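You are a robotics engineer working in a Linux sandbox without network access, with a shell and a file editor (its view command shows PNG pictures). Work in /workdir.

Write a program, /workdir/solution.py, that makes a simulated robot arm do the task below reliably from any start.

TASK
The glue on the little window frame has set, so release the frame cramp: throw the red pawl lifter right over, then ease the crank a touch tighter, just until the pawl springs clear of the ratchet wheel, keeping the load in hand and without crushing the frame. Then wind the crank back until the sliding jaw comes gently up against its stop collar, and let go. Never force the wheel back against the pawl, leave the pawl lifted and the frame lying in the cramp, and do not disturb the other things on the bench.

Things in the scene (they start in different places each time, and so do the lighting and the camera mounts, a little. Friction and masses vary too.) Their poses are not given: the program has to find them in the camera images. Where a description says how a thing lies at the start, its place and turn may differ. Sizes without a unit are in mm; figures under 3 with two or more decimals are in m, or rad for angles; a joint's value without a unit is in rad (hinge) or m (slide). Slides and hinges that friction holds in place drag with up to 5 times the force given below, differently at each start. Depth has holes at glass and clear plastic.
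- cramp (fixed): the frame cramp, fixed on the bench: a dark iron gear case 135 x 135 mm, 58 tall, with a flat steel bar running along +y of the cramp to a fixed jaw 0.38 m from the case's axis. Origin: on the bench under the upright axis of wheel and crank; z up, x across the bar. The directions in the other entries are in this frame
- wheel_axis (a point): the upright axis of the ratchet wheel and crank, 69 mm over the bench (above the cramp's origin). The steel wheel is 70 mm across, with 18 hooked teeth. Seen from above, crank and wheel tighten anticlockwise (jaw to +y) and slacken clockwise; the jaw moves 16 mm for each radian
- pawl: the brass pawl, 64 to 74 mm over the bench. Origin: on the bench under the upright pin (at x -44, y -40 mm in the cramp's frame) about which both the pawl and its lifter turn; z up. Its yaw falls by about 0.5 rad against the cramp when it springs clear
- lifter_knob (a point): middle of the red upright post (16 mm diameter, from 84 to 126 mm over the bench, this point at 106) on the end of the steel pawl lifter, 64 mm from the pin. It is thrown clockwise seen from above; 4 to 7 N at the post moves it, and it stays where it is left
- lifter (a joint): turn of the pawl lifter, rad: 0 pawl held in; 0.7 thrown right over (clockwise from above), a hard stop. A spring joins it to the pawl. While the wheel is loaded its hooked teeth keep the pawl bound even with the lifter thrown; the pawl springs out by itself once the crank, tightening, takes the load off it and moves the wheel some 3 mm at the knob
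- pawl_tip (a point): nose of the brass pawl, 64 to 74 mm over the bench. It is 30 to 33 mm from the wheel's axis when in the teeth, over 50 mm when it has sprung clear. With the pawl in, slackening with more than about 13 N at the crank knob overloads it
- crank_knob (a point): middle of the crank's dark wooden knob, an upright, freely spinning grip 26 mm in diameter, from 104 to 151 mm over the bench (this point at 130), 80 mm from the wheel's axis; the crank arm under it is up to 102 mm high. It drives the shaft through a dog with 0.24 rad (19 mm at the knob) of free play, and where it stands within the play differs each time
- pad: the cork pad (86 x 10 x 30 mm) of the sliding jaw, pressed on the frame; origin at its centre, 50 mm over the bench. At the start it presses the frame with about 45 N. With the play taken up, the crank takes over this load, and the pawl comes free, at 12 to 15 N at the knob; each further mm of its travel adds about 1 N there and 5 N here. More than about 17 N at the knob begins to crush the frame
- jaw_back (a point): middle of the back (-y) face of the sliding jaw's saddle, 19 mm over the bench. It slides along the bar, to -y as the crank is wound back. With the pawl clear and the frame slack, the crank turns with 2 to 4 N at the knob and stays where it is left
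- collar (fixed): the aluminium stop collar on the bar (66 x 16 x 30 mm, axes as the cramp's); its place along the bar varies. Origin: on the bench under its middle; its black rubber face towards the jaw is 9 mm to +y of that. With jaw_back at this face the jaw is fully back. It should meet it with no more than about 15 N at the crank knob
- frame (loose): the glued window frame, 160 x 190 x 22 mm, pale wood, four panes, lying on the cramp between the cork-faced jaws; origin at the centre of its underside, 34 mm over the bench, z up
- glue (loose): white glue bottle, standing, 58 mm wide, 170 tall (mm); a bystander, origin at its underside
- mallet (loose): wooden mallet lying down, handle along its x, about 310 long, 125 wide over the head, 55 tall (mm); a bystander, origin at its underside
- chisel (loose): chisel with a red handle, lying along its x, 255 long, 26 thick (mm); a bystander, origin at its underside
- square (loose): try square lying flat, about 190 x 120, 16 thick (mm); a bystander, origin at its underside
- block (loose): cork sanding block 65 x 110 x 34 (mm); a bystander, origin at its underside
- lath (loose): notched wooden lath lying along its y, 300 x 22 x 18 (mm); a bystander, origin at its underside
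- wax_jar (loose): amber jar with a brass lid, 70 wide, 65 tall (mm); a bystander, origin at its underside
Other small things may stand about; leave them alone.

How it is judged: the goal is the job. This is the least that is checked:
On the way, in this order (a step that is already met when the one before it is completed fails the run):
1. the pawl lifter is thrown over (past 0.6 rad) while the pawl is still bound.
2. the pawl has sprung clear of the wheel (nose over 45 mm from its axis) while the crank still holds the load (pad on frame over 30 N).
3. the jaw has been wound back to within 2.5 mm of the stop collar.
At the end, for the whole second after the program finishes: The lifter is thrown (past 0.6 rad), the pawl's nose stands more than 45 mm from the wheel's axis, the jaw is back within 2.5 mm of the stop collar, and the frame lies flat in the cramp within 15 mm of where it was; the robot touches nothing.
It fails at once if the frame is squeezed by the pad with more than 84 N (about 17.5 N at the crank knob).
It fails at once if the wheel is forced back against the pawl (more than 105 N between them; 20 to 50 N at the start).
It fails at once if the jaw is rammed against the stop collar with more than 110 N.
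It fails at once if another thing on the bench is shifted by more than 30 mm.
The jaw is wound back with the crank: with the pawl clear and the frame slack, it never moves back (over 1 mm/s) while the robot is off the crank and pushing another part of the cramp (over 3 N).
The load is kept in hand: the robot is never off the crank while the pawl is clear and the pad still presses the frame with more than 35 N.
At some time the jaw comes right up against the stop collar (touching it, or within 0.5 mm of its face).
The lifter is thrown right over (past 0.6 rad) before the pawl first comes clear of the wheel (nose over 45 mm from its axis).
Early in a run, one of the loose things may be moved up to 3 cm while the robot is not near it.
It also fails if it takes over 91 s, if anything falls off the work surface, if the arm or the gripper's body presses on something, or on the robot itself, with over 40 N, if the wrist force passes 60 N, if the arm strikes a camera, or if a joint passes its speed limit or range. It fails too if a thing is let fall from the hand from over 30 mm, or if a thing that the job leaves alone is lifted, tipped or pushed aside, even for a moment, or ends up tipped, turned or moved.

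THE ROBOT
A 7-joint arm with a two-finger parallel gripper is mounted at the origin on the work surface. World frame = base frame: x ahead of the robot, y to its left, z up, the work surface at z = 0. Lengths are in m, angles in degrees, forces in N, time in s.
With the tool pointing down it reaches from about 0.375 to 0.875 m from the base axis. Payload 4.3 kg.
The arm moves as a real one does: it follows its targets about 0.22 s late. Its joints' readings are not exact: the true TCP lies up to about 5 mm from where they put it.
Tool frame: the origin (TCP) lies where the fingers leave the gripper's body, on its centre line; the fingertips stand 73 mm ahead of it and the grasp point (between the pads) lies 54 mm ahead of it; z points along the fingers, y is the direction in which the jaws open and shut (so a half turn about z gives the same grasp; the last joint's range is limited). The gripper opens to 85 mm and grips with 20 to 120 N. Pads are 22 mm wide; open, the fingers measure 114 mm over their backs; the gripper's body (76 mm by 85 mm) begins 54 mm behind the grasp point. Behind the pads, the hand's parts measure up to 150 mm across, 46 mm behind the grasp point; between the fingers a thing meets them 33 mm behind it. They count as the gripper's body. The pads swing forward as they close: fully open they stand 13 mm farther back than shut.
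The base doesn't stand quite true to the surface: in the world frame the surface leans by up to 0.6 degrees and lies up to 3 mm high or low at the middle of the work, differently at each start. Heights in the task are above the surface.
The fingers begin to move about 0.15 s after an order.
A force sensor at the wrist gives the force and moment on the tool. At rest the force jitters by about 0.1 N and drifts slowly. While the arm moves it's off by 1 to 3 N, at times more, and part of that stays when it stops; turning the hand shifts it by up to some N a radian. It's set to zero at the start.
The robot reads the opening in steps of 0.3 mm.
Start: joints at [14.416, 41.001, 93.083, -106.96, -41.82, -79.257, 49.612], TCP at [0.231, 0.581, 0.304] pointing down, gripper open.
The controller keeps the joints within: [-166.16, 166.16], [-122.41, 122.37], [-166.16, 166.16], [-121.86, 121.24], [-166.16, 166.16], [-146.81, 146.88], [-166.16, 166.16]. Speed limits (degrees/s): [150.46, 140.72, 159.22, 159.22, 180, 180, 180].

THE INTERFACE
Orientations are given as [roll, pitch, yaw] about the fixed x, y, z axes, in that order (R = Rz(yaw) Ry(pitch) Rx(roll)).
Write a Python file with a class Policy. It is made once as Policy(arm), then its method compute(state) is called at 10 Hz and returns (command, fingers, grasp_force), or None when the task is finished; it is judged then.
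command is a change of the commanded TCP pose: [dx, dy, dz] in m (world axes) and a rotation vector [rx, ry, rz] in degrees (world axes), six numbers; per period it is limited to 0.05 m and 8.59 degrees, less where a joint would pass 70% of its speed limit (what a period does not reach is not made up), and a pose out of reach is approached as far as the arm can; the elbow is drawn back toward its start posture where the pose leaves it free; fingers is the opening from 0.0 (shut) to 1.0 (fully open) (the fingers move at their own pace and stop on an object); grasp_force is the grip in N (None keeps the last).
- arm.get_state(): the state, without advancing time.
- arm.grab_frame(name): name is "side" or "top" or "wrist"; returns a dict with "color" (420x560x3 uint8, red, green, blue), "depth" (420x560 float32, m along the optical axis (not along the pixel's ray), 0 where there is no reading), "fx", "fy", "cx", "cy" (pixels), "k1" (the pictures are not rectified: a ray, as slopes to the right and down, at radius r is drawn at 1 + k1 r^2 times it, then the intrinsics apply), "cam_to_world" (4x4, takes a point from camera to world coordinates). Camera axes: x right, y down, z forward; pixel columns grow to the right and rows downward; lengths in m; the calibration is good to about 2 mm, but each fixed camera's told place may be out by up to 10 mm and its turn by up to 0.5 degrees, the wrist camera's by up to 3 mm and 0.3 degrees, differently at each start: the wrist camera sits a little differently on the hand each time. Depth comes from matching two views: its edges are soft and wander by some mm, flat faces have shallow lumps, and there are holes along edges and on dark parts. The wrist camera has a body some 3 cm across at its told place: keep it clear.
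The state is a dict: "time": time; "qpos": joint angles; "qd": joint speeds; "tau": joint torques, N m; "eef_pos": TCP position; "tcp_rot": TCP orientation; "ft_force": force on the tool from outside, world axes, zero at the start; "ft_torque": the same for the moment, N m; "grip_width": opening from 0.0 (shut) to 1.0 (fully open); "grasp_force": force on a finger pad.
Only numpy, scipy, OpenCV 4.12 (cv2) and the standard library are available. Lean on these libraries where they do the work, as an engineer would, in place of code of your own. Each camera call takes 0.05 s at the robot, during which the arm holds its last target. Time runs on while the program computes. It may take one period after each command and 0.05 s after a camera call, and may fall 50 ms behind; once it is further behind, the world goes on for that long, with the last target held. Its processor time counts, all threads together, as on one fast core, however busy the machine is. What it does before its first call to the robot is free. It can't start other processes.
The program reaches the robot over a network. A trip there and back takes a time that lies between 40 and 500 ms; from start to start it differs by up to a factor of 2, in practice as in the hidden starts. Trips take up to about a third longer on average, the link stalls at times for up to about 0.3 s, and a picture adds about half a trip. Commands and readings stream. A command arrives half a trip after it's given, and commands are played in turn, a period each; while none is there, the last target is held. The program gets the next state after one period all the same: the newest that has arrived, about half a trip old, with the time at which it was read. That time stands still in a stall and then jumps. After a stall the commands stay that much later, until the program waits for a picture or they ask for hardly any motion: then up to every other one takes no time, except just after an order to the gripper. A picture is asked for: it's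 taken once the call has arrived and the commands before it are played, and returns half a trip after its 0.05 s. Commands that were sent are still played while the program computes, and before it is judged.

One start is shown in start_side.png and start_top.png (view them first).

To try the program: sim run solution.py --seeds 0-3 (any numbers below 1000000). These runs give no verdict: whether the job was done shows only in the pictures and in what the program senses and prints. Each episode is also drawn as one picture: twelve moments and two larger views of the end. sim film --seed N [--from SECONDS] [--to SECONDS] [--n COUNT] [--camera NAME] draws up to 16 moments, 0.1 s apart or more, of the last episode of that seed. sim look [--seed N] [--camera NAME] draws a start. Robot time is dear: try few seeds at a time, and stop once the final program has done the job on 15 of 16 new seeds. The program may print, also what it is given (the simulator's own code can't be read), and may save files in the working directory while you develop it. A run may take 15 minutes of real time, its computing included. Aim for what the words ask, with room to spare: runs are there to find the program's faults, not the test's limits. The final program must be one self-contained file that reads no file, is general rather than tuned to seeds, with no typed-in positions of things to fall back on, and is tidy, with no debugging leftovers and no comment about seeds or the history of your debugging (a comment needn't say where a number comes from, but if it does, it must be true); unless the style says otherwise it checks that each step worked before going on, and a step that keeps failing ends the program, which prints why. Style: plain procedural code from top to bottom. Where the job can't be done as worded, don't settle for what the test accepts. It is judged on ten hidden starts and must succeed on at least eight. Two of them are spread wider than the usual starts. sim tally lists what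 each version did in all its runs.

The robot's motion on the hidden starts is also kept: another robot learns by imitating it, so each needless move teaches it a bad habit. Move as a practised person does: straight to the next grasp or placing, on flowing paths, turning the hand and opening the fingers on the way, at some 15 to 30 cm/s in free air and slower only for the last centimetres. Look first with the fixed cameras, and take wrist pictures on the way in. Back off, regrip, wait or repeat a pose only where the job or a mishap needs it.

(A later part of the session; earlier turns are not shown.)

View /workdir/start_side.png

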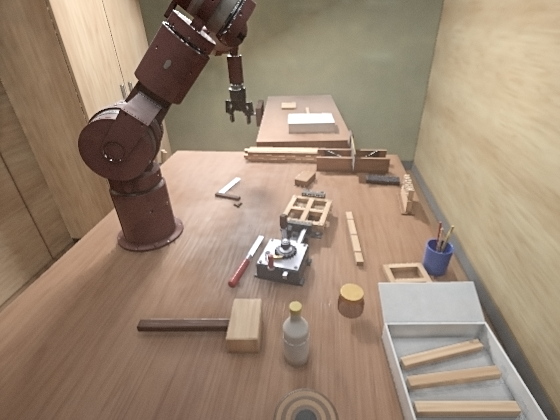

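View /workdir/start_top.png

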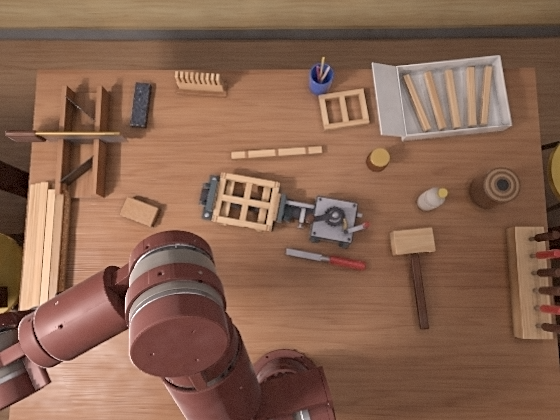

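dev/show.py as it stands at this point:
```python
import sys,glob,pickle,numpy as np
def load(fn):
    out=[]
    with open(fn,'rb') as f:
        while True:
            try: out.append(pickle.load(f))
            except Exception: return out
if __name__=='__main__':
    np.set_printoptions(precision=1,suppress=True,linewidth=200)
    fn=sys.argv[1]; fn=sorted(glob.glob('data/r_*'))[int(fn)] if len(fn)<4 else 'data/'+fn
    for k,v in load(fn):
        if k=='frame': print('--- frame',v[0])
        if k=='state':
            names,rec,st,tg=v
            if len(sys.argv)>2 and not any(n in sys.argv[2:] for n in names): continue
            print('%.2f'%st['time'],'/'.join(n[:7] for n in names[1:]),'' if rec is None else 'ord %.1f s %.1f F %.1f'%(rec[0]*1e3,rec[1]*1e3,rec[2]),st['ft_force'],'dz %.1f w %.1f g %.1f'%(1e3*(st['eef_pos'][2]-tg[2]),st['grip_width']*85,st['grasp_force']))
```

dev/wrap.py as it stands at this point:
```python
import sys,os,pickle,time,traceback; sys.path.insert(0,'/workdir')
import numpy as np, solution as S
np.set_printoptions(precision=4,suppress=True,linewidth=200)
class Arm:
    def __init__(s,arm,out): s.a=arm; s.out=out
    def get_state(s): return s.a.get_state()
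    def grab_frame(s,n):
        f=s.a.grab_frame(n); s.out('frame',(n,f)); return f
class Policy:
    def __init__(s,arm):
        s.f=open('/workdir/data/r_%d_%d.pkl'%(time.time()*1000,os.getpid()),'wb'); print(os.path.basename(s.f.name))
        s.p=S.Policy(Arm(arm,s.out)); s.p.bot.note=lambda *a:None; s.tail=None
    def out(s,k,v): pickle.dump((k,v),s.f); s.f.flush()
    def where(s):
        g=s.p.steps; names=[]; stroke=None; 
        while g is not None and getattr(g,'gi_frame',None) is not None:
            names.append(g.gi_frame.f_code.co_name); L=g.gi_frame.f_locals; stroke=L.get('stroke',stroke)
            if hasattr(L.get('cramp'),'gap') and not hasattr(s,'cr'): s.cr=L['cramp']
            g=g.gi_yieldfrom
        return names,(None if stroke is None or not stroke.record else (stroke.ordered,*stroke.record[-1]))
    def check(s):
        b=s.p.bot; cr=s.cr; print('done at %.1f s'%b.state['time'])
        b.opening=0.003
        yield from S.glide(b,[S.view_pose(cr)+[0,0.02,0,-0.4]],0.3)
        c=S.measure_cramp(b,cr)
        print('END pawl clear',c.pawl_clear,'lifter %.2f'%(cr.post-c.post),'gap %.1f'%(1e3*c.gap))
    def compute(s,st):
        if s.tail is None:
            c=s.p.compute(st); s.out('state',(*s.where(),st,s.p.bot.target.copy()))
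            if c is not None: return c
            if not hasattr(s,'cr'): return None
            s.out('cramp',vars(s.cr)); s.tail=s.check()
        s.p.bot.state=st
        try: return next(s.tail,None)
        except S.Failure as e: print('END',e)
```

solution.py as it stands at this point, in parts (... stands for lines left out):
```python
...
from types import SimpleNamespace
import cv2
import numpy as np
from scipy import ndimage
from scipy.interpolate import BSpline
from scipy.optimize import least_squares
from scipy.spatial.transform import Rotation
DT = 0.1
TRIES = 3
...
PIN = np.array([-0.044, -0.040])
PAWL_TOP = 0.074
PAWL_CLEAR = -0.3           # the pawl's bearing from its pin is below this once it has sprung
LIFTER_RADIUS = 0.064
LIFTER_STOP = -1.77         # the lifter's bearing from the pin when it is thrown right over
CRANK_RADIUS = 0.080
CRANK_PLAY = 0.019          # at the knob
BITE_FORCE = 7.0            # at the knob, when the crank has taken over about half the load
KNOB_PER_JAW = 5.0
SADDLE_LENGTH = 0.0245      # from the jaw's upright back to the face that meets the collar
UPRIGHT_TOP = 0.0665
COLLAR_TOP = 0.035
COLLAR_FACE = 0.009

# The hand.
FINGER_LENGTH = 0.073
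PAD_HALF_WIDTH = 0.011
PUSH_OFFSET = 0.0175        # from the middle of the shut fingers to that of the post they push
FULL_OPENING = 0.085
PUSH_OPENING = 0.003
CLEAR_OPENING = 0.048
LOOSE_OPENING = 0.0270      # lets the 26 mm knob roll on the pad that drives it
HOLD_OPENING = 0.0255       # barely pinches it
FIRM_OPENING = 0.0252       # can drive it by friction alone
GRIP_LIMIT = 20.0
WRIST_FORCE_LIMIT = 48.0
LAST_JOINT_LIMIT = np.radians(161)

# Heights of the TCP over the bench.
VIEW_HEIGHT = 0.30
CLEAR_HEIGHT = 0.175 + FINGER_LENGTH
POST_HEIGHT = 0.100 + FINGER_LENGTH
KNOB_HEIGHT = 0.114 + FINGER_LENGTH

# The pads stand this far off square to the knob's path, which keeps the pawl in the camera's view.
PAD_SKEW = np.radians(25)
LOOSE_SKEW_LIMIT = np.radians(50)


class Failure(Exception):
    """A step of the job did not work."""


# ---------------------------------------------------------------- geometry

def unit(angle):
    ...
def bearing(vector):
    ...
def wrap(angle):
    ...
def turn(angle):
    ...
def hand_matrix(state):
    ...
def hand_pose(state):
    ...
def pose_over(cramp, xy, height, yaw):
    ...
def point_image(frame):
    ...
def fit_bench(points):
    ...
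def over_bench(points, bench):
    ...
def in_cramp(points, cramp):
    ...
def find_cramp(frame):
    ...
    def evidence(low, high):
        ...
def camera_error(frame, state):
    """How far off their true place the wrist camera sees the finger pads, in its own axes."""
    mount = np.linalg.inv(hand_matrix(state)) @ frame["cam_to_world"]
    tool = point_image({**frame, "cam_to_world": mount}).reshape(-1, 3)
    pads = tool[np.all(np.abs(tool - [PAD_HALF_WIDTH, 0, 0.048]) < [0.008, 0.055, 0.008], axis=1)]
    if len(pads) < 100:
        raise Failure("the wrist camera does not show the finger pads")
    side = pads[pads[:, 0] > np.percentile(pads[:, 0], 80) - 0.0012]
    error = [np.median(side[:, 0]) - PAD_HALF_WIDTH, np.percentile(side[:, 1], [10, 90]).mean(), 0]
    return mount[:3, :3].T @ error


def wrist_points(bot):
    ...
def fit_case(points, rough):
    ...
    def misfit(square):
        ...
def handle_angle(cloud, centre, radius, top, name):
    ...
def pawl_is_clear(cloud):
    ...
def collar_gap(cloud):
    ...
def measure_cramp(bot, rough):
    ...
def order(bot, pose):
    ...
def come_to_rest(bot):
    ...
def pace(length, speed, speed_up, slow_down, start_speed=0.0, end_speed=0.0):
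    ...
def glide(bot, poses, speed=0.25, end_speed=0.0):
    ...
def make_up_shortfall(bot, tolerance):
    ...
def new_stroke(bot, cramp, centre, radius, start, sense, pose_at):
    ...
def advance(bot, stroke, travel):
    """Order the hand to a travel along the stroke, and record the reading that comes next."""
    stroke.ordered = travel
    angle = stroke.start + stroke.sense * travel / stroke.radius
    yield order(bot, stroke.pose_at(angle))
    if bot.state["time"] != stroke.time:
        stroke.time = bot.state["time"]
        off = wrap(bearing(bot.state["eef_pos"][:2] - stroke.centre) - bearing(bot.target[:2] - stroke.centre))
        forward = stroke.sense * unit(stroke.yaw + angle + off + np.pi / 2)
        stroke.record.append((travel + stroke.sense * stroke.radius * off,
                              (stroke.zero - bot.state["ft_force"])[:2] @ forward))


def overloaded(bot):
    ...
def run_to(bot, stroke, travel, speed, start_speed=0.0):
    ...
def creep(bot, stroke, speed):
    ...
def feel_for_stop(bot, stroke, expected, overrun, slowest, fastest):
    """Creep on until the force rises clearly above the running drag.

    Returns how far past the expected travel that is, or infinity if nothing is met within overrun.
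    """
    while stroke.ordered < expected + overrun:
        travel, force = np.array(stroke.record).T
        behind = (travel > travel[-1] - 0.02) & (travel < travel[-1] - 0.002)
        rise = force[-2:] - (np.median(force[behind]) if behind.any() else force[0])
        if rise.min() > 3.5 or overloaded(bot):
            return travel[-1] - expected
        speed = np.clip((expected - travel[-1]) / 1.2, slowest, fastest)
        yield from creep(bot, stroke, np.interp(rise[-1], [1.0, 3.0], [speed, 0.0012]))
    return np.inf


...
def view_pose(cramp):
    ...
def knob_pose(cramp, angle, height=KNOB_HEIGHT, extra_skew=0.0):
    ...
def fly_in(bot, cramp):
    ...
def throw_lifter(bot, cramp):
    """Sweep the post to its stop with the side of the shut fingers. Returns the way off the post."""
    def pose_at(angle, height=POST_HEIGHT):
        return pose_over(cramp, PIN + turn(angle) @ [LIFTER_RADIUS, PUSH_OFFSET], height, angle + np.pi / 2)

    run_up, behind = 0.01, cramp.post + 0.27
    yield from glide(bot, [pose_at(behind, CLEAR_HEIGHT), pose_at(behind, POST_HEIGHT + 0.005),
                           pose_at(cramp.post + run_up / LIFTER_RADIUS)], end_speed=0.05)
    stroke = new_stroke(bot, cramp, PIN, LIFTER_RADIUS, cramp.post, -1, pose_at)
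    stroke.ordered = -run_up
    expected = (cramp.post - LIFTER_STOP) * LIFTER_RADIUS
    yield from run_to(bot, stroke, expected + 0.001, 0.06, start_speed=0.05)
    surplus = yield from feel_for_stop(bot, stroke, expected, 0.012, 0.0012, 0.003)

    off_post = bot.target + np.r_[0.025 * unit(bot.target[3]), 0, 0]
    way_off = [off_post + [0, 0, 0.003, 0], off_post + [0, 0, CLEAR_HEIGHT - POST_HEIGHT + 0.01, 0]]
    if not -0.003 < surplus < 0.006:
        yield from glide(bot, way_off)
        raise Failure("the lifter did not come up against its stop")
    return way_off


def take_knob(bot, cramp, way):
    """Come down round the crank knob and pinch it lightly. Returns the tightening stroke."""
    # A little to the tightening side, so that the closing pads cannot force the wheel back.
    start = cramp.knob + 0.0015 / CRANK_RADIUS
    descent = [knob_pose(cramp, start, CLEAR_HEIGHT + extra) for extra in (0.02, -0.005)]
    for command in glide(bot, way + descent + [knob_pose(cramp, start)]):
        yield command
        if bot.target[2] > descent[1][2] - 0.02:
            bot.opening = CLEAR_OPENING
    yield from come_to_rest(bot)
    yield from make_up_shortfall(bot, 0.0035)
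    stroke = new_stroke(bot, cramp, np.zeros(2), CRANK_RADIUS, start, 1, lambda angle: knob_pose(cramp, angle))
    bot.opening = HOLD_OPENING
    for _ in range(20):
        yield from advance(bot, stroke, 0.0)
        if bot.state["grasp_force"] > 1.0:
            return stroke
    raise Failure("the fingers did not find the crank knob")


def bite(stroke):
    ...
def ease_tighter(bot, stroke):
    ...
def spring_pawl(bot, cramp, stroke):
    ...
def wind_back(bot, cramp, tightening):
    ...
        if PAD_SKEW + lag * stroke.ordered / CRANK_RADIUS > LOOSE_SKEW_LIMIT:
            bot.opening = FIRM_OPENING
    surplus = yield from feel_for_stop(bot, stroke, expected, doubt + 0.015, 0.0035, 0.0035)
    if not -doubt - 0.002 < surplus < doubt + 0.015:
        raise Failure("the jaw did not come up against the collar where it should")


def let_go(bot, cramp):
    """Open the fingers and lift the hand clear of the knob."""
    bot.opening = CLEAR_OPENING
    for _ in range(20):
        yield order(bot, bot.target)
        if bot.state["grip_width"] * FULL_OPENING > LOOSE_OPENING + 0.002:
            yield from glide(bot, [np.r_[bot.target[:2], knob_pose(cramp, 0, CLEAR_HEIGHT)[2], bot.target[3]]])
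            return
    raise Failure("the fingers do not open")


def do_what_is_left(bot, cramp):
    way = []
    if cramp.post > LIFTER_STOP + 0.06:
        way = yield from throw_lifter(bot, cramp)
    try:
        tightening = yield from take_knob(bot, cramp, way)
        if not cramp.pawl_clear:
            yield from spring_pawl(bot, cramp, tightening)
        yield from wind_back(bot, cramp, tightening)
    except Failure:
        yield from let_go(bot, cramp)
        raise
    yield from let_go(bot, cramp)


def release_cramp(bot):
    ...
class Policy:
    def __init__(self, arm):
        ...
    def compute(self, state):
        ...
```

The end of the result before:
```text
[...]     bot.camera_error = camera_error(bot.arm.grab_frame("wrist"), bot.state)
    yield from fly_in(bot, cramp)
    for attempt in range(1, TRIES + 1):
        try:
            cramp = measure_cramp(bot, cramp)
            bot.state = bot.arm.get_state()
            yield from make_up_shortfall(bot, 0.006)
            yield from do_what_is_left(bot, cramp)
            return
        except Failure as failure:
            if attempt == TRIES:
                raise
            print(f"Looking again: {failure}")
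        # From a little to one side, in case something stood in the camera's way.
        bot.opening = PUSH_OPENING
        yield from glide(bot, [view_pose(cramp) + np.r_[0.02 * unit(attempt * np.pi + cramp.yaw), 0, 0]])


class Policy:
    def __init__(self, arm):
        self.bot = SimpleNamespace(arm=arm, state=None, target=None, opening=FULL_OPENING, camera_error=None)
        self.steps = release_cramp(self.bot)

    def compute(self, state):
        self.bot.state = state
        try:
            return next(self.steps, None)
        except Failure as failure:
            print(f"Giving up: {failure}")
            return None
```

```bash
cd /workdir; python3 - <<'E'
s=open('solution.py').read()
s=s.replace('''        if rise.min() > 3.5 or overloaded(bot):
''','''        caught_up = travel[-1] > stroke.ordered - 0.012
        if (caught_up and rise.min() > 3.5) or overloaded(bot):
''')
s=s.replace('''    """How far off their true place the wrist camera sees the finger pads, in its own axes."""''','''    """How far off their true place the wrist camera sees the finger pads, in its own axes.

    Without a believable view of both pads the camera's told place is taken as it is.
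    """''')
s=s.replace('''        raise Failure("the wrist camera does not show the finger pads")''','''        return np.zeros(3)''')
s=s.replace("    return mount[:3, :3].T @ error\n","    return mount[:3, :3].T @ error if np.linalg.norm(error) < 0.007 else np.zeros(3)\n")
s=s.replace("[:4]]","[:6]]")
s=s.replace('''        off = wrap(bearing(bot.state["eef_pos"][:2] - stroke.centre) - bearing(bot.target[:2] - stroke.centre))
''','''        read, ordered = bearing(np.array([bot.state["eef_pos"][:2], bot.target[:2]]) - stroke.centre)
        off = wrap(read - ordered)
''')
s=s.replace('''    stroke = new_stroke(bot, cramp, np.zeros(2), CRANK_RADIUS, start, 1, lambda angle: knob_pose(cramp, angle))
''','''    stroke = new_stroke(bot, cramp, np.zeros(2), CRANK_RADIUS, start, 1,
                        lambda angle: knob_pose(cramp, angle))
''')
s=s.replace('''            yield from glide(bot, [np.r_[bot.target[:2], knob_pose(cramp, 0, CLEAR_HEIGHT)[2], bot.target[3]]])
''','''            yield from glide(bot, [bot.target + [0, 0, CLEAR_HEIGHT - KNOB_HEIGHT, 0]])
''').replace("def let_go(bot, cramp):","def let_go(bot):").replace("let_go(bot, cramp)","let_go(bot)")
s=s.replace("SADDLE_LENGTH = 0.0245      # from the jaw's upright back to the face that meets the collar","SADDLE_LENGTH = 0.0245      # from the back of the jaw's upright to the face that meets the collar")
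open('solution.py','w').write(s)
s=open('dev/wrap.py').read()
open('dev/wrap_fault.py','w').write(s.replace("class Arm:",'''_m=S.measure_cramp; N=[0]
def m(b,r):
    c=_m(b,r); N[0]+=1; print('look',N[0],'post %.2f'%c.post,c.pawl_clear,'gap %.1f'%(c.gap*1e3))
    if N[0]==1: S.LIFTER_STOP=-1.40      # the sweep stops half way
    else: S.LIFTER_STOP=-1.77
    if N[0]==2: c.gap-=0.008             # the winding stops short
    return c
S.measure_cramp=m
class Arm:'''))
E
cat > dev/clear.py <<'E'
import sys; sys.path.insert(0,'dev'); sys.path.insert(0,'.')
from show import *
import solution as S
seen=set()
for fn in sorted(glob.glob('data/r_*')):
    L=load(fn); f=[v[1] for k,v in L if k=='frame'][0]; c=S.find_cramp(f)
    if tuple(c.axis.round(3)) in seen: continue
    seen.add(tuple(c.axis.round(3))); cl=S.in_cramp(S.point_image(f),c)
    t=cl[(cl[:,2]>0.135)&(cl[:,2]<0.19)&(np.linalg.norm(cl[:,:2],axis=1)>0.13)&(cl[:,1]<0)]
    d=np.linalg.norm(t[:,:2]-[-0.04,-0.105],axis=1); i=np.argsort(d)[3]
    print(c.axis.round(2),'nearest tall thing to the hand at the lifter %.0f mm'%(1e3*d[i]),t[i].round(3))
E
python3 dev/clear.py; sim run dev/wrap_fault.py --seeds 11-11
```

```text
[0.46 0.06] nearest tall thing to the hand at the lifter 358 mm [-0.386 -0.012  0.187]
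[ 0.47 -0.21] nearest tall thing to the hand at the lifter 283 mm [ 0.217 -0.225  0.164]
[ 0.5  -0.14] nearest tall thing to the hand at the lifter 268 mm [ 0.135 -0.308  0.168]
[0.56 0.06] nearest tall thing to the hand at the lifter 375 mm [ 0.103 -0.451  0.144]
[ 0.64 -0.2 ] nearest tall thing to the hand at the lifter 114 mm [-0.017 -0.217  0.139]
[ 0.49 -0.05] nearest tall thing to the hand at the lifter 333 mm [ 0.193 -0.343  0.139]
[ 0.57 -0.03] nearest tall thing to the hand at the lifter 319 mm [ 0.062 -0.408  0.147]
[ 0.52 -0.08] nearest tall thing to the hand at the lifter 248 mm [ 0.028 -0.343  0.159]
[ 0.62 -0.17] nearest tall thing to the hand at the lifter 105 mm [-0.025 -0.209  0.14 ]
[ 0.56 -0.09] nearest tall thing to the hand at the lifter 236 mm [ 0.107 -0.289  0.154]
seed 11: ran (39.18 s, 0.17 s of it while the program computed)
  peaks (forces smoothed over 0.04 s; joint_speed as a share of its limit): {'wrist_N': 21.72, 'joint_speed': 0.46}
  printed:
    r_1799228227434_16695.pkl
    look 1 post -1.06 False gap 14.3
    Looking again: the lifter did not come up against its stop
    look 2 post -1.34 False gap 14.6
    Looking again: the jaw did not come up against the collar where it should
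    look 3 post -1.76 True gap 4.3
    done at 36.0 s
    look 4 post -1.78 True gap 0.9
    END pawl clear True lifter 0.71 gap 0.9
seed 11 drawn, picture: /workdir/pics/film_20_11.png
1 run
```

```bash
cd /workdir; time (for s in $(seq 100 199); do sim look --seed $s --camera top; done > data/looks.txt); python3 - <<'E'
import cv2,numpy as np
fs=[l.split()[-1] for l in open('data/looks.txt') if 'png' in l]; R=[]
for i,fn in enumerate(fs):
    im=cv2.imread(fn); h=cv2.cvtColor(im,cv2.COLOR_BGR2HSV).astype(int)
    grey=((h[...,1]<45)&(h[...,2]>70)).astype(np.float32); grey[:150]=0; grey[290:]=0; grey[:,:225]=0; grey[:,395:]=0
    c=np.unravel_index(cv2.blur(grey,(41,41)).argmax(),grey.shape)[::-1]
    y=((h[...,0]>21)&(h[...,0]<35)&(h[...,1]>90)&(h[...,2]>150)).astype(np.uint8); y[:150]=0; y[250:]=0; y[:,:395]=0; y[:,480:]=0
    n,l,st,ce=cv2.connectedComponentsWithStats(y); k=[j for j in range(1,n) if 15<st[j,4]<150]
    if k: b=ce[max(k,key=lambda j:ce[j][0])]; R.append((np.hypot(*(b-c)),i,c,b))
R.sort(key=lambda r:r[0]); print([round(r[0]) for r in R]); C=np.array([r[2] for r in R]); print(C.min(0),C.max(0))
ims=[cv2.resize(cv2.imread(fs[r[1]])[130:280,270:470],None,fx=2,fy=2) for r in R[:8]]; print([100+r[1] for r in R[:8]])
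cv2.imwrite('pics/a.png',np.vstack([np.hstack(ims[:4]),np.hstack(ims[4:])]))
E
```

View /workdir/pics/a.png

```text
[60, 75, 75, 87, 89, 95, 97, 97, 98, 98, 99, 99, 99, 106, 108, 108, 113, 114, 114, 116, 117, 118, 118, 119, 119, 121, 123, 125, 126, 128, 130, 135, 135, 136, 136, 137, 138, 144, 146, 147, 147, 151, 153, 153, 154, 154, 157, 158, 158, 158, 158, 160, 161, 161, 165, 165, 165, 167, 170, 172, 182, 191]
[260 173] [364 248]
[136, 182, 195, 130, 101, 166, 143, 145]

real	3m48.767s
user	0m2.690s
sys	0m0.736s
```

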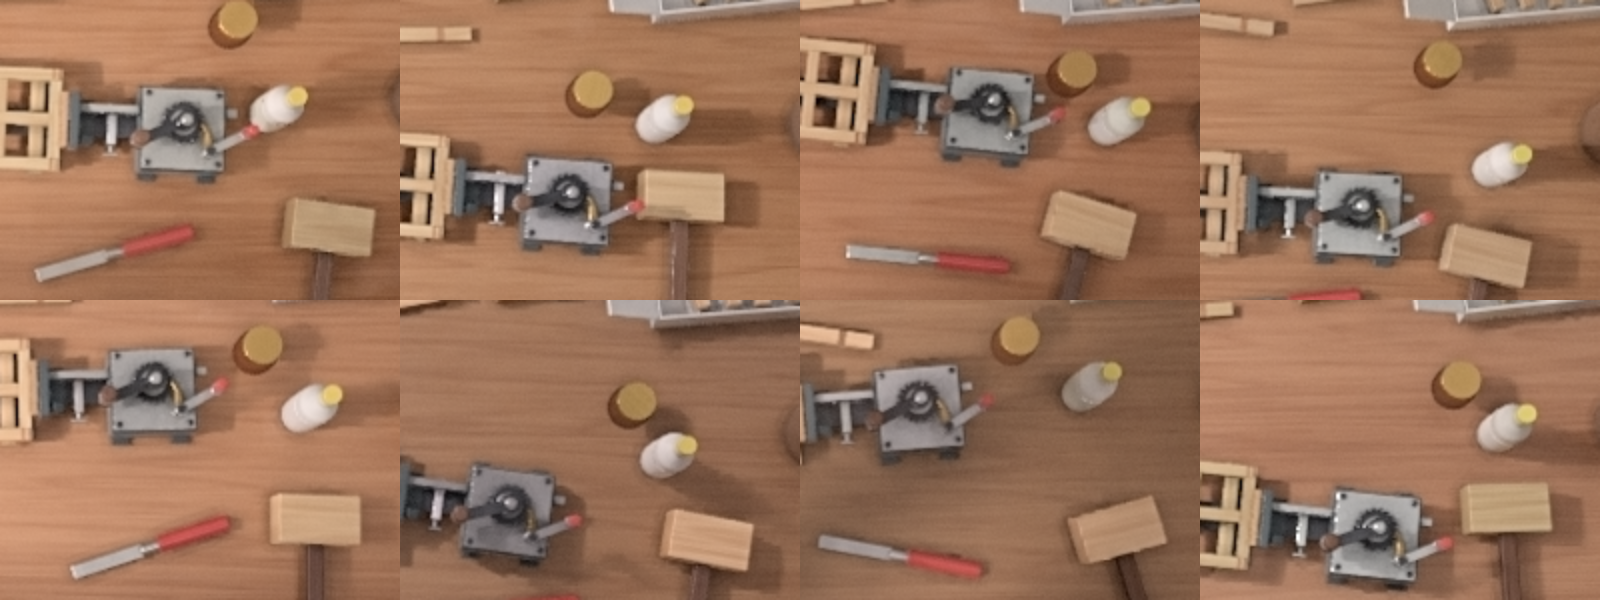

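```bash
cd /workdir; python3 - <<'E'
import sys; sys.path.insert(0,'dev')
from show import *
np.set_printoptions(precision=2,suppress=True)
for fn in sorted(glob.glob('data/r_*'))[1:]:
    L=load(fn); S=[v for k,v in L if k=='state' and 'throw_lifter' in v[0]]; cr=[v for k,v in L if k=='cramp'][0]
    print(cr['axis'],round(np.degrees(cr['yaw'])),'q7 at lifter stop',round(S[-1][2]['qpos'][6]))
L=load(sorted(glob.glob('data/r_*'))[-2]); sys.path.insert(0,'.'); import solution as So, cv2
St=[v for k,v in L if k=='state']; Fr=[v[1] for k,v in L if k=='frame']; mount=np.linalg.inv(So.hand_matrix(St[0][2]))@Fr[1]['cam_to_world']
f=Fr[2]; P=So.point_image({**f,'cam_to_world':mount})-mount[:3,:3]@So.camera_error(Fr[1],St[0][2]); P=P[(P[...,2]<0.08)&(P[...,0]>-0.02)]
for z in np.arange(0.07,0.0,-0.005):
    p=P[(abs(P[:,2]-z)<0.0025)&(P[:,0]>0.004)]
    if len(p)>10: print('above tip %.0f'%(73-z*1e3),'y',np.percentile(p[:,1],[1,99])*1e3,'x max',np.percentile(p[:,0],99).round(4))
E
```

```text
[ 0.47 -0.21] -10 q7 at lifter stop 16
[ 0.5  -0.13] 2 q7 at lifter stop 18
[0.56 0.06] -6 q7 at lifter stop 46
[ 0.65 -0.2 ] -10 q7 at lifter stop 50
[0.56 0.06] -6 q7 at lifter stop 44
[ 0.5  -0.05] -3 q7 at lifter stop 20
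[ 0.58 -0.03] -6 q7 at lifter stop 47
[ 0.53 -0.07] 6 q7 at lifter stop 26
[ 0.58 -0.03] -6 q7 at lifter stop 47
[ 0.61 -0.17] 6 q7 at lifter stop 36
[ 0.56 -0.1 ] -8 q7 at lifter stop 43
[ 0.57 -0.2 ] -11 q7 at lifter stop 51
above tip 3 y [-13.45  13.37] x max 0.0116
above tip 8 y [-14.71  14.17] x max 0.0119
above tip 13 y [-14.79  14.27] x max 0.0117
above tip 18 y [-14.4   14.55] x max 0.0116
above tip 23 y [-14.54  14.86] x max 0.0116
above tip 28 y [-14.5   14.95] x max 0.0118
above tip 33 y [-16.97  26.28] x max 0.0118
above tip 38 y [-32.62  30.68] x max 0.0131
above tip 43 y [-33.37  33.87] x max 0.0142
above tip 48 y [-34.61  34.21] x max 0.014
above tip 53 y [-37.55  37.37] x max 0.0137
above tip 58 y [-41.02  41.93] x max 0.0134
above tip 63 y [-44.48  45.32] x max 0.017
above tip 68 y [-43.53  48.62] x max 0.0176
above tip 73 y [-40.63  51.06] x max 0.0177
```

```bash
cd /workdir; python3 - <<'E'
s=open('solution.py').read()
s=s.replace('''    """Sweep the post to its stop with the side of the shut fingers. Returns the way off the post."""
    def pose_at(angle, height=POST_HEIGHT):
        return pose_over(cramp, PIN + turn(angle) @ [LIFTER_RADIUS, PUSH_OFFSET], height, angle + np.pi / 2)
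''','''    """Sweep the post to its stop with the back of the shut fingers. Returns the way off the post.

    The hand turns with the lifter and keeps its narrow side to whatever stands beside the cramp.
    """
    def pose_at(angle, height=POST_HEIGHT):
        yaw = angle + PUSH_SKEW
        post = PIN + LIFTER_RADIUS * unit(angle)
        return pose_over(cramp, post + PUSH_OFFSET * unit(yaw + np.pi / 2), height, yaw)
''')
s=s.replace("0.025 * unit(bot.target[3]), 0, 0]","0.025 * unit(bot.target[3] + np.pi / 2), 0, 0]")
s=s.replace("PUSH_OFFSET = 0.0175  ","PUSH_OFFSET = 0.0205  ").replace("PUSH_OPENING = 0.003","PUSH_OPENING = 0.001")
s=s.replace("POST_HEIGHT = 0.100 +","POST_HEIGHT = 0.106 +")
s=s.replace("LOOSE_SKEW_LIMIT = np.radians(50)\n","LOOSE_SKEW_LIMIT = np.radians(50)\n# The fingers stand this far off square to the post's path, which spares the last joint's range.\nPUSH_SKEW = np.radians(10)\n")
open('solution.py','w').write(s)
s=open('dev/wrap.py').read()
s=s.replace("class Arm:",'''_f=S.feel_for_stop
def feel_for_stop(bot,stroke,*a):
    r=yield from _f(bot,stroke,*a); print('stop surplus %.1f mm'%(1e3*r)); return r
S.feel_for_stop=feel_for_stop
class Arm:''')
open('dev/wrap.py','w').write(s)
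E
grep -n "PUSH_" solution.py; sim run dev/wrap.py --seeds 136-136; sim run dev/wrap.py --seeds 10-10; python3 dev/summ.py 2; python3 dev/show.py -1 throw_lifter take_knob | cut -c1-120 | sed -n 18,62p; sim film --seed 136 --from 4.5 --to 10.5 --n 12 --camera side
```

```text
41:PUSH_OFFSET = 0.0205        # from the middle of the shut fingers to that of the post they push
43:PUSH_OPENING = 0.001
62:PUSH_SKEW = np.radians(10)
412:    bot.opening = PUSH_OPENING
422:        yaw = angle + PUSH_SKEW
424:        return pose_over(cramp, post + PUSH_OFFSET * unit(yaw + np.pi / 2), height, yaw)
574:        bot.opening = PUSH_OPENING
seed 136: ran (27.24 s, 0.23 s of it while the program computed)
  peaks (forces smoothed over 0.04 s; joint_speed as a share of its limit): {'wrist_N': 27.48, 'joint_speed': 0.43}
  printed:
    r_1799232564796_22062.pkl
    stop surplus 0.7 mm
    stop surplus 3.0 mm
    done at 23.7 s
    END pawl clear True lifter 0.70 gap 1.2
seed 136 drawn, picture: /workdir/pics/film_21_136.png
1 run
seed 10: ran (29.38 s, 0.17 s of it while the program computed)
  peaks (forces smoothed over 0.04 s; joint_speed as a share of its limit): {'wrist_N': 35.05, 'joint_speed': 0.41}
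  printed:
    r_1799232584691_22839.pkl
    stop surplus 1.8 mm
    stop surplus 6.7 mm
    done at 26.0 s
    END pawl clear True lifter 0.69 gap 0.7
seed 10 drawn, picture: /workdir/pics/film_22_10.png
1 run
r_1799232564796_22062.pkl T 23.7 xy 0.58 -0.25 yaw -3 knob 115 post -1.067 gap 20.8
   lifter drag 14.9 feel 2.7s | descent off 1.5 grip Ft -0.9..0.3 pinch 3.5 | tighten 3.5s max 15.5 | drag 1.1 feel 3.3s stopF 10.0 | q7 157 q4 -121.7 maxF 28
r_1799232584691_22839.pkl T 26.0 xy 0.56 -0.10 yaw -8 knob 109 post -1.057 gap 26.7
   lifter drag 19.3 feel 4.2s | descent off 2.2 grip Ft -1.0..0.1 pinch 3.4 | tighten 4.4s max 15.9 | drag 0.5 feel 3.4s stopF 7.8 | q7 160 q4 -121.5 maxF 35
5.54 do_what/throw_l/run_to/advance  [ 1.   0.2 -0.9] dz 52.1 w 1.0 g 0.0
5.73 do_what/throw_l/run_to/advance ord 2.0 s -15.0 F 0.4 [ 1.   0.8 -0. ] dz 28.1 w 1.0 g 0.0
5.83 do_what/throw_l/run_to/advance ord 8.0 s -12.9 F -0.3 [ 1.4 -1.  -0.3] dz 18.0 w 1.0 g 0.0
5.92 do_what/throw_l/run_to/advance ord 14.0 s -11.2 F -0.3 [0.6 0.3 0.6] dz 10.8 w 1.0 g 0.0
6.03 do_what/throw_l/run_to/advance ord 20.0 s -9.5 F 0.4 [ 0.8  1.4 -0.1] dz 5.8 w 1.0 g 0.0
6.13 do_what/throw_l/run_to/advance ord 26.0 s -6.9 F -0.8 [ 0.4 -0.4 -1. ] dz 2.9 w 1.0 g 0.0
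6.22 do_what/throw_l/run_to/advance ord 32.0 s -2.8 F -1.0 [ 0.3 -0.7 -0.8] dz 1.6 w 1.0 g 0.0
6.33 do_what/throw_l/run_to/advance ord 37.0 s 3.0 F 14.8 [14.8  5.5 -3.9] dz 1.2 w 1.0 g 7.5
6.42 do_what/throw_l/run_to/advance ord 41.0 s 6.4 F 16.3 [ 17.2   3.  -14.3] dz 1.7 w 1.0 g 7.8
6.53 do_what/throw_l/run_to/advance ord 44.0 s 11.8 F 16.6 [ 17.8   1.  -14.1] dz 1.9 w 1.0 g 8.0
6.62 do_what/throw_l/run_to/advance ord 45.9 s 17.0 F 17.3 [ 18.5  -1.7 -13.2] dz 1.9 w 1.0 g 8.1
6.72 do_what/throw_l/run_to/advance ord 46.6 s 23.1 F 18.4 [ 19.5  -5.5 -13.3] dz 1.9 w 1.0 g 8.3
6.82 do_what/throw_l/feel_fo/feel_fo/creep/advance ord 46.9 s 28.1 F 18.1 [ 18.7  -6.9 -14.2] dz 2.1 w 1.0 g 8.4
6.93 do_what/throw_l/feel_fo/feel_fo/creep/advance ord 47.2 s 33.3 F 18.2 [ 18.   -9.1 -13.9] dz 2.2 w 1.0 g 8.5
7.03 do_what/throw_l/feel_fo/feel_fo/creep/advance ord 47.5 s 36.8 F 19.4 [ 18.8  -9.7 -14.8] dz 2.4 w 1.0 g 8.5
7.13 do_what/throw_l/feel_fo/feel_fo/creep/advance ord 47.8 s 39.3 F 18.9 [ 17.6 -11.3 -16.2] dz 2.5 w 1.0 g 8.5
7.22 do_what/throw_l/feel_fo/feel_fo/creep/advance ord 48.1 s 40.7 F 19.4 [ 17.5 -12.9 -15.1] dz 2.5 w 1.0 g 8.5
7.33 do_what/throw_l/feel_fo/feel_fo/creep/advance ord 48.4 s 41.5 F 19.0 [ 16.8 -13.8 -13.9] dz 2.5 w 1.0 g 8.6
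7.42 do_what/throw_l/feel_fo/feel_fo/creep/advance ord 48.7 s 42.0 F 18.9 [ 16.4 -14.8 -12.5] dz 2.5 w 1.0 g 8.6
7.53 do_what/throw_l/feel_fo/feel_fo/creep/advance ord 49.0 s 42.3 F 18.9 [ 16.3 -14.6 -10.8] dz 2.4 w 1.0 g 8.7
7.63 do_what/throw_l/feel_fo/feel_fo/creep/advance ord 49.2 s 42.6 F 19.1 [ 16.4 -14.9 -11.2] dz 2.4 w 1.0 g 8.7
7.72 do_what/throw_l/feel_fo/feel_fo/creep/advance ord 49.4 s 42.8 F 19.1 [ 16.2 -15.3 -11.2] dz 2.4 w 1.0 g 8.7
7.83 do_what/throw_l/feel_fo/feel_fo/creep/advance ord 49.6 s 43.1 F 19.1 [ 16.2 -15.2 -11.2] dz 2.4 w 1.0 g 8.7
7.92 do_what/throw_l/feel_fo/feel_fo/creep/advance ord 49.8 s 43.4 F 19.3 [ 16.2 -15.9 -11.3] dz 2.4 w 1.0 g 8.7
8.03 do_what/throw_l/feel_fo/feel_fo/creep/advance ord 50.0 s 43.7 F 19.3 [ 16.2 -15.9 -11.7] dz 2.4 w 1.0 g 8.7
8.12 do_what/throw_l/feel_fo/feel_fo/creep/advance ord 50.1 s 44.0 F 19.0 [ 16.  -15.2 -11.3] dz 2.4 w 1.0 g 8.7
8.23 do_what/throw_l/feel_fo/feel_fo/creep/advance ord 50.2 s 44.2 F 18.9 [ 15.7 -15.7 -11.4] dz 2.4 w 1.0 g 8.8
8.33 do_what/throw_l/feel_fo/feel_fo/creep/advance ord 50.4 s 44.5 F 19.1 [ 15.8 -15.9 -11.3] dz 2.4 w 1.0 g 8.8
8.43 do_what/throw_l/feel_fo/feel_fo/creep/advance ord 50.5 s 44.6 F 19.3 [ 15.9 -16.  -11.4] dz 2.4 w 1.0 g 8.8
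8.53 do_what/throw_l/feel_fo/feel_fo/creep/advance ord 50.6 s 44.8 F 19.2 [ 15.7 -16.2 -11.5] dz 2.4 w 1.0 g 8.8
8.63 do_what/throw_l/feel_fo/feel_fo/creep/advance ord 50.7 s 45.0 F 19.1 [ 15.5 -16.2 -11.2] dz 2.4 w 1.0 g 8.8
8.72 do_what/throw_l/feel_fo/feel_fo/creep/advance ord 50.8 s 45.1 F 19.2 [ 15.6 -16.3 -11.4] dz 2.4 w 1.0 g 8.8
8.83 do_what/throw_l/feel_fo/feel_fo/creep/advance ord 51.0 s 45.2 F 19.2 [ 15.5 -16.4 -11.7] dz 2.4 w 1.0 g 8.8
8.93 do_what/throw_l/feel_fo/feel_fo/creep/advance ord 51.1 s 45.3 F 19.1 [ 15.4 -16.4 -11.6] dz 2.4 w 1.0 g 8.8
9.03 do_what/throw_l/feel_fo/feel_fo/creep/advance ord 51.2 s 45.4 F 19.3 [ 15.6 -16.6 -11.4] dz 2.4 w 1.0 g 8.8
9.12 do_what/throw_l/feel_fo/feel_fo/creep/advance ord 51.3 s 45.6 F 19.5 [ 15.7 -16.8 -11.5] dz 2.4 w 1.0 g 8.8
9.22 do_what/throw_l/feel_fo/feel_fo/creep/advance ord 51.4 s 45.7 F 19.5 [ 15.6 -17.  -11.6] dz 2.4 w 1.0 g 8.8
9.32 do_what/throw_l/feel_fo/feel_fo/creep/advance ord 51.6 s 45.8 F 19.5 [ 15.5 -17.3 -11.8] dz 2.4 w 1.0 g 8.8
9.43 do_what/throw_l/feel_fo/feel_fo/creep/advance ord 51.7 s 45.9 F 19.5 [ 15.4 -17.3 -11.6] dz 2.4 w 1.0 g 8.8
9.53 do_what/throw_l/feel_fo/feel_fo/creep/advance ord 51.8 s 46.0 F 19.5 [ 15.5 -17.  -11.6] dz 2.4 w 1.0 g 8.8
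9.62 do_what/throw_l/feel_fo/feel_fo/creep/advance ord 51.9 s 46.1 F 19.3 [ 15.2 -17.1 -11.7] dz 2.4 w 1.0 g 8.8
9.72 do_what/throw_l/feel_fo/feel_fo/creep/advance ord 52.0 s 46.3 F 19.6 [ 15.5 -17.3 -11.6] dz 2.4 w 1.0 g 8.8
9.83 do_what/throw_l/feel_fo/feel_fo/creep/advance ord 52.2 s 46.4 F 19.4 [ 15.2 -17.3 -11.5] dz 2.4 w 1.0 g 8.8
9.93 do_what/throw_l/feel_fo/feel_fo/creep/advance ord 52.3 s 46.5 F 19.3 [ 15.1 -17.5 -11.7] dz 2.4 w 1.0 g 8.8
10.03 do_what/throw_l/feel_fo/feel_fo/creep/advance ord 52.4 s 46.6 F 19.4 [ 15.1 -17.5 -11.8] dz 2.4 w 1.0 g 8.8
picture: /workdir/pics/part_1_136.png
```

View /workdir/pics/part_1_136.png

View /workdir/pics/film_21_136.png

```bash
cd /workdir; python3 dev/show.py -1 wind_back let_go | cut -c1-130 | sed -n 24,72p; python3 dev/cal.py -2
```

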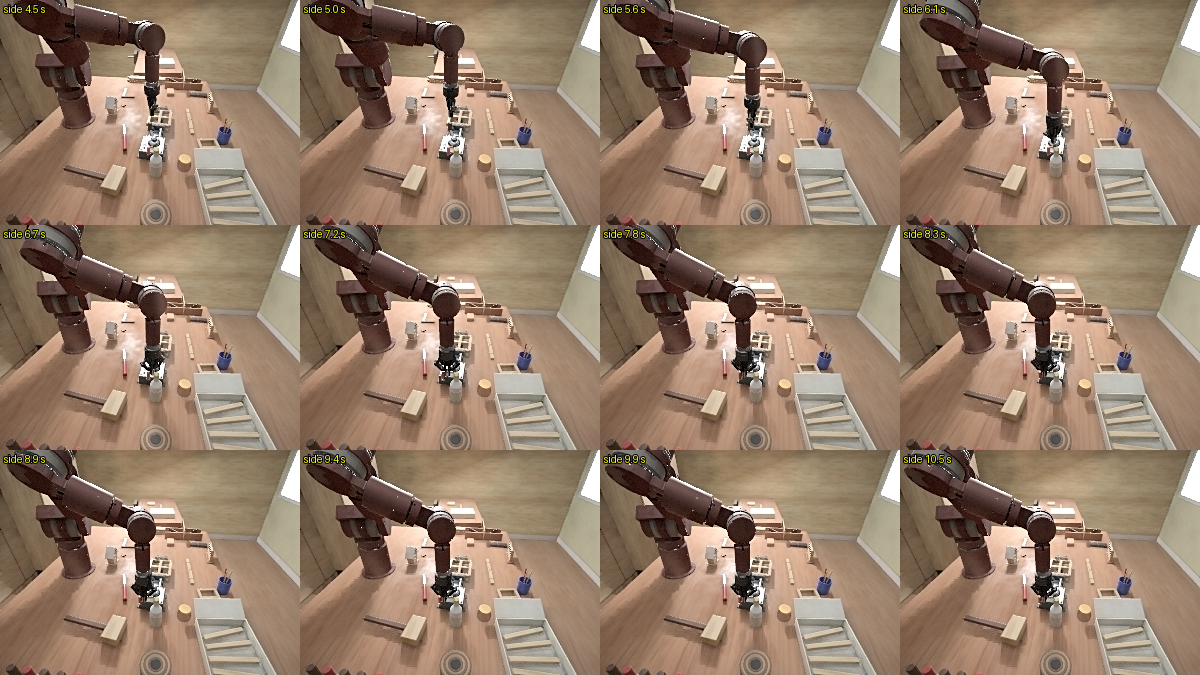

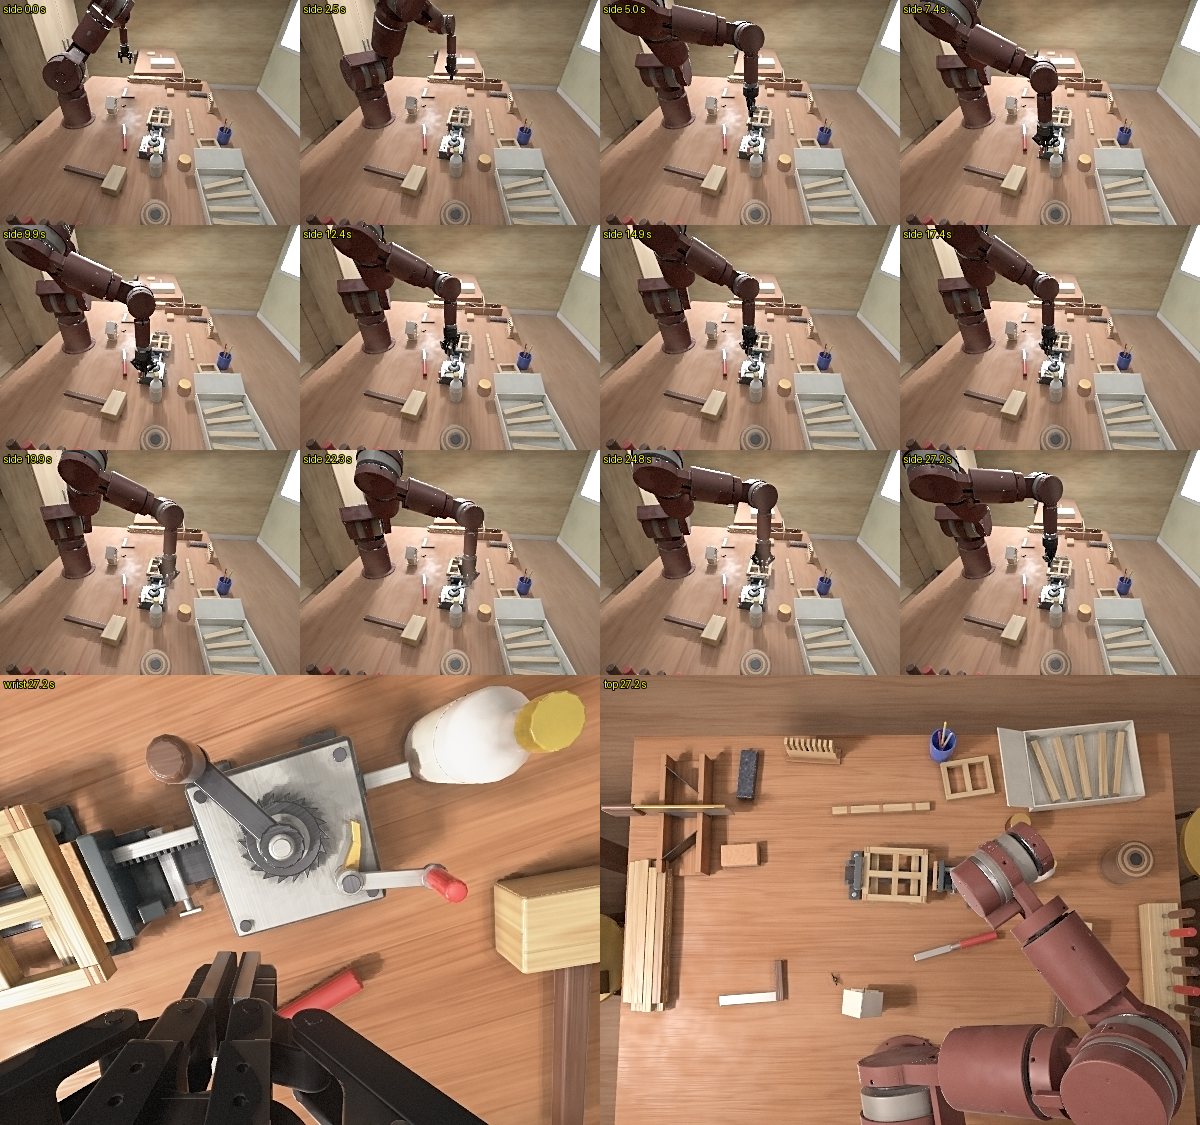

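```text
20.68 do_what/wind_ba ord 127.0 s 93.3 F 0.4 [-0.1 -0.1  1.2] dz 0.5 w 26.9 g 1.0
20.77 do_what/wind_ba ord 134.0 s 100.2 F -0.2 [-0.3 -1.1  0.7] dz 0.5 w 26.9 g 1.0
20.87 do_what/wind_ba ord 140.1 s 106.7 F 1.2 [-1.5 -0.1  1.8] dz 0.4 w 26.9 g 1.1
20.98 do_what/wind_ba ord 145.2 s 114.3 F -0.6 [ 0.1 -1.   2.6] dz 0.3 w 26.9 g 1.1
21.07 do_what/wind_ba ord 149.3 s 121.3 F 1.4 [-1.3  0.7  3.4] dz 0.2 w 26.9 g 1.1
21.16 do_what/wind_ba ord 152.4 s 127.1 F 1.4 [-0.7  1.1  1.3] dz 0.1 w 26.9 g 1.0
21.27 do_what/wind_ba ord 154.5 s 133.9 F 0.9 [-1.5  0.3  1.5] dz 0.0 w 26.9 g 0.9
21.37 do_what/wind_ba ord 155.3 s 139.2 F 0.3 [-0.8  0.1  2.3] dz -0.1 w 26.9 g 0.9
21.48 do_what/wind_ba/feel_fo/feel_fo/creep/advance ord 155.7 s 143.9 F 1.2 [0.1 1.4 0.8] dz -0.1 w 26.9 g 1.0
21.57 do_what/wind_ba/feel_fo/feel_fo/creep/advance ord 156.0 s 147.5 F 1.0 [ 0.   1.2 -2.4] dz 0.3 w 26.9 g 1.0
21.68 do_what/wind_ba/feel_fo/feel_fo/creep/advance ord 156.4 s 150.5 F 1.8 [-1.5  1.7 -2.4] dz 1.1 w 26.9 g 1.2
21.77 do_what/wind_ba/feel_fo/feel_fo/creep/advance ord 156.7 s 153.0 F 0.6 [-0.2  0.8 -2.8] dz 1.8 w 26.9 g 1.0
21.87 do_what/wind_ba/feel_fo/feel_fo/creep/advance ord 157.1 s 154.3 F 0.3 [-0.4  0.5  0.4] dz 1.8 w 26.9 g 0.7
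21.98 do_what/wind_ba/feel_fo/feel_fo/creep/advance ord 157.4 s 155.3 F -1.1 [ 0.5 -0.8  0.3] dz 0.9 w 26.9 g 0.1
22.07 do_what/wind_ba/feel_fo/feel_fo/creep/advance ord 157.8 s 156.1 F -1.1 [ 0.5 -0.8 -0.3] dz 0.4 w 26.9 g 0.0
22.17 do_what/wind_ba/feel_fo/feel_fo/creep/advance ord 158.1 s 156.6 F -0.7 [ 0.7 -0.4 -0.2] dz 0.3 w 26.9 g 0.3
22.27 do_what/wind_ba/feel_fo/feel_fo/creep/advance ord 158.5 s 156.8 F 0.4 [-0.3  0.6 -1.2] dz 0.4 w 26.9 g 0.9
22.37 do_what/wind_ba/feel_fo/feel_fo/creep/advance ord 158.8 s 157.0 F 0.6 [-0.8  0.8 -0.6] dz 0.4 w 26.9 g 1.0
22.48 do_what/wind_ba/feel_fo/feel_fo/creep/advance ord 159.2 s 157.5 F 0.4 [-0.6  0.6 -0.3] dz 0.4 w 26.9 g 1.0
22.57 do_what/wind_ba/feel_fo/feel_fo/creep/advance ord 159.5 s 157.9 F 0.4 [-0.6  0.6 -0.8] dz 0.4 w 26.9 g 1.0
22.67 do_what/wind_ba/feel_fo/feel_fo/creep/advance ord 159.9 s 158.3 F 0.5 [-0.6  0.7 -0.5] dz 0.4 w 26.9 g 1.0
22.77 do_what/wind_ba/feel_fo/feel_fo/creep/advance ord 160.2 s 158.6 F 0.6 [-0.3  0.8 -0.5] dz 0.4 w 26.9 g 1.0
22.86 do_what/wind_ba/feel_fo/feel_fo/creep/advance ord 160.6 s 158.9 F 0.7 [-1.   0.8 -0.3] dz 0.4 w 26.9 g 1.0
22.98 do_what/wind_ba/feel_fo/feel_fo/creep/advance ord 160.9 s 159.3 F 0.7 [-0.6  0.9 -0.1] dz 0.4 w 26.9 g 1.0
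23.06 do_what/wind_ba/feel_fo/feel_fo/creep/advance ord 161.3 s 159.6 F 0.6 [-0.6  0.8  0. ] dz 0.4 w 26.9 g 1.0
23.17 do_what/wind_ba/feel_fo/feel_fo/creep/advance ord 161.6 s 160.0 F 0.4 [-0.7  0.6  0. ] dz 0.4 w 26.9 g 1.0
23.27 do_what/wind_ba/feel_fo/feel_fo/creep/advance ord 162.0 s 160.4 F 0.4 [-0.6  0.6  0.3] dz 0.4 w 26.9 g 1.0
23.37 do_what/wind_ba/feel_fo/feel_fo/creep/advance ord 162.3 s 160.6 F 0.5 [-0.9  0.7  0.8] dz 0.4 w 26.9 g 1.0
23.48 do_what/wind_ba/feel_fo/feel_fo/creep/advance ord 162.7 s 160.8 F 0.4 [-0.9  0.6  1.2] dz 0.3 w 26.9 g 1.0
23.57 do_what/wind_ba/feel_fo/feel_fo/creep/advance ord 163.0 s 160.8 F 0.5 [-0.6  0.7  1.2] dz 0.3 w 26.9 g 1.0
23.67 do_what/wind_ba/feel_fo/feel_fo/creep/advance ord 163.4 s 160.8 F 0.5 [-0.7  0.7  1.2] dz 0.4 w 26.9 g 1.0
23.77 do_what/wind_ba/feel_fo/feel_fo/creep/advance ord 163.7 s 160.8 F 0.6 [-0.6  0.8  1.1] dz 0.4 w 26.9 g 1.0
23.88 do_what/wind_ba/feel_fo/feel_fo/creep/advance ord 164.1 s 161.1 F 0.6 [-0.5  0.8  1.5] dz 0.3 w 26.9 g 1.0
23.97 do_what/wind_ba/feel_fo/feel_fo/creep/advance ord 164.4 s 162.1 F 1.0 [-1.   1.3  1.6] dz 0.0 w 26.9 g 1.0
24.07 do_what/wind_ba/feel_fo/feel_fo/creep/advance ord 164.8 s 163.5 F 0.1 [-1.   0.4  2.2] dz -0.4 w 26.9 g 1.1
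24.18 do_what/wind_ba/feel_fo/feel_fo/creep/advance ord 165.1 s 164.0 F 0.2 [0.1 0.4 0.7] dz -0.6 w 26.9 g 0.6
24.27 do_what/wind_ba/feel_fo/feel_fo/creep/advance ord 165.5 s 164.3 F 0.4 [-0.8  0.7 -2.1] dz -0.3 w 26.9 g 1.2
24.38 do_what/wind_ba/feel_fo/feel_fo/creep/advance ord 165.8 s 164.9 F 0.2 [-0.9  0.5 -2.2] dz -0.1 w 26.9 g 1.1
24.46 do_what/wind_ba/feel_fo/feel_fo/creep/advance ord 166.2 s 165.4 F 1.3 [-2.3  1.7 -2.4] dz -0.1 w 26.9 g 1.9
24.57 do_what/wind_ba/feel_fo/feel_fo/creep/advance ord 166.4 s 165.9 F 2.3 [-3.   2.6 -0. ] dz -0.2 w 26.9 g 2.4
24.68 do_what/wind_ba/feel_fo/feel_fo/creep/advance ord 166.6 s 166.3 F 3.7 [-4.6  4.2  1.4] dz -0.2 w 26.9 g 3.6
24.77 do_what/wind_ba/feel_fo/feel_fo/creep/advance ord 166.7 s 166.7 F 5.0 [-5.3  5.5  3.4] dz -0.3 w 26.9 g 4.3
24.87 do_what/let_go  [-6.6  6.6  5.9] dz -0.3 w 26.9 g 5.2
24.98 do_what/let_go  [-7.7  8.   7.8] dz -0.4 w 26.9 g 6.0
25.07 do_what/let_go  [-8.6  8.6  8.7] dz -0.4 w 26.9 g 6.4
25.17 do_what/let_go/glide  [ 0.4 -0.2 -0.2] dz -5.4 w 32.8 g 0.0
25.27 do_what/let_go/glide  [ 0.8 -0.5 -0.1] dz -15.3 w 47.0 g 0.0
25.36 do_what/let_go/glide  [ 0.9 -0.5 -0.1] dz -29.3 w 48.0 g 0.0
25.46 do_what/let_go/glide  [ 0.8 -0.9  0.1] dz -40.4 w 48.0 g 0.0
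_22062.pkl gap 20.82 wall 160.62 collar 106.21 travel 125.8  cur 21.7  new 16.3 [False, True, True] knob in tool [ 2.9 -0.3 37. ] axis now [-0.4 -0.9] R 77.8 a7 119.8 deg
_22839.pkl gap 26.66 wall 160.28 collar 100.14 travel 158.7  cur 25.4  new 20.5 [False, True, True] knob in tool [ 4.4 -0.7 38.3] axis now [-0.4 -1.3] R 78.2 a7 120.3 deg
```

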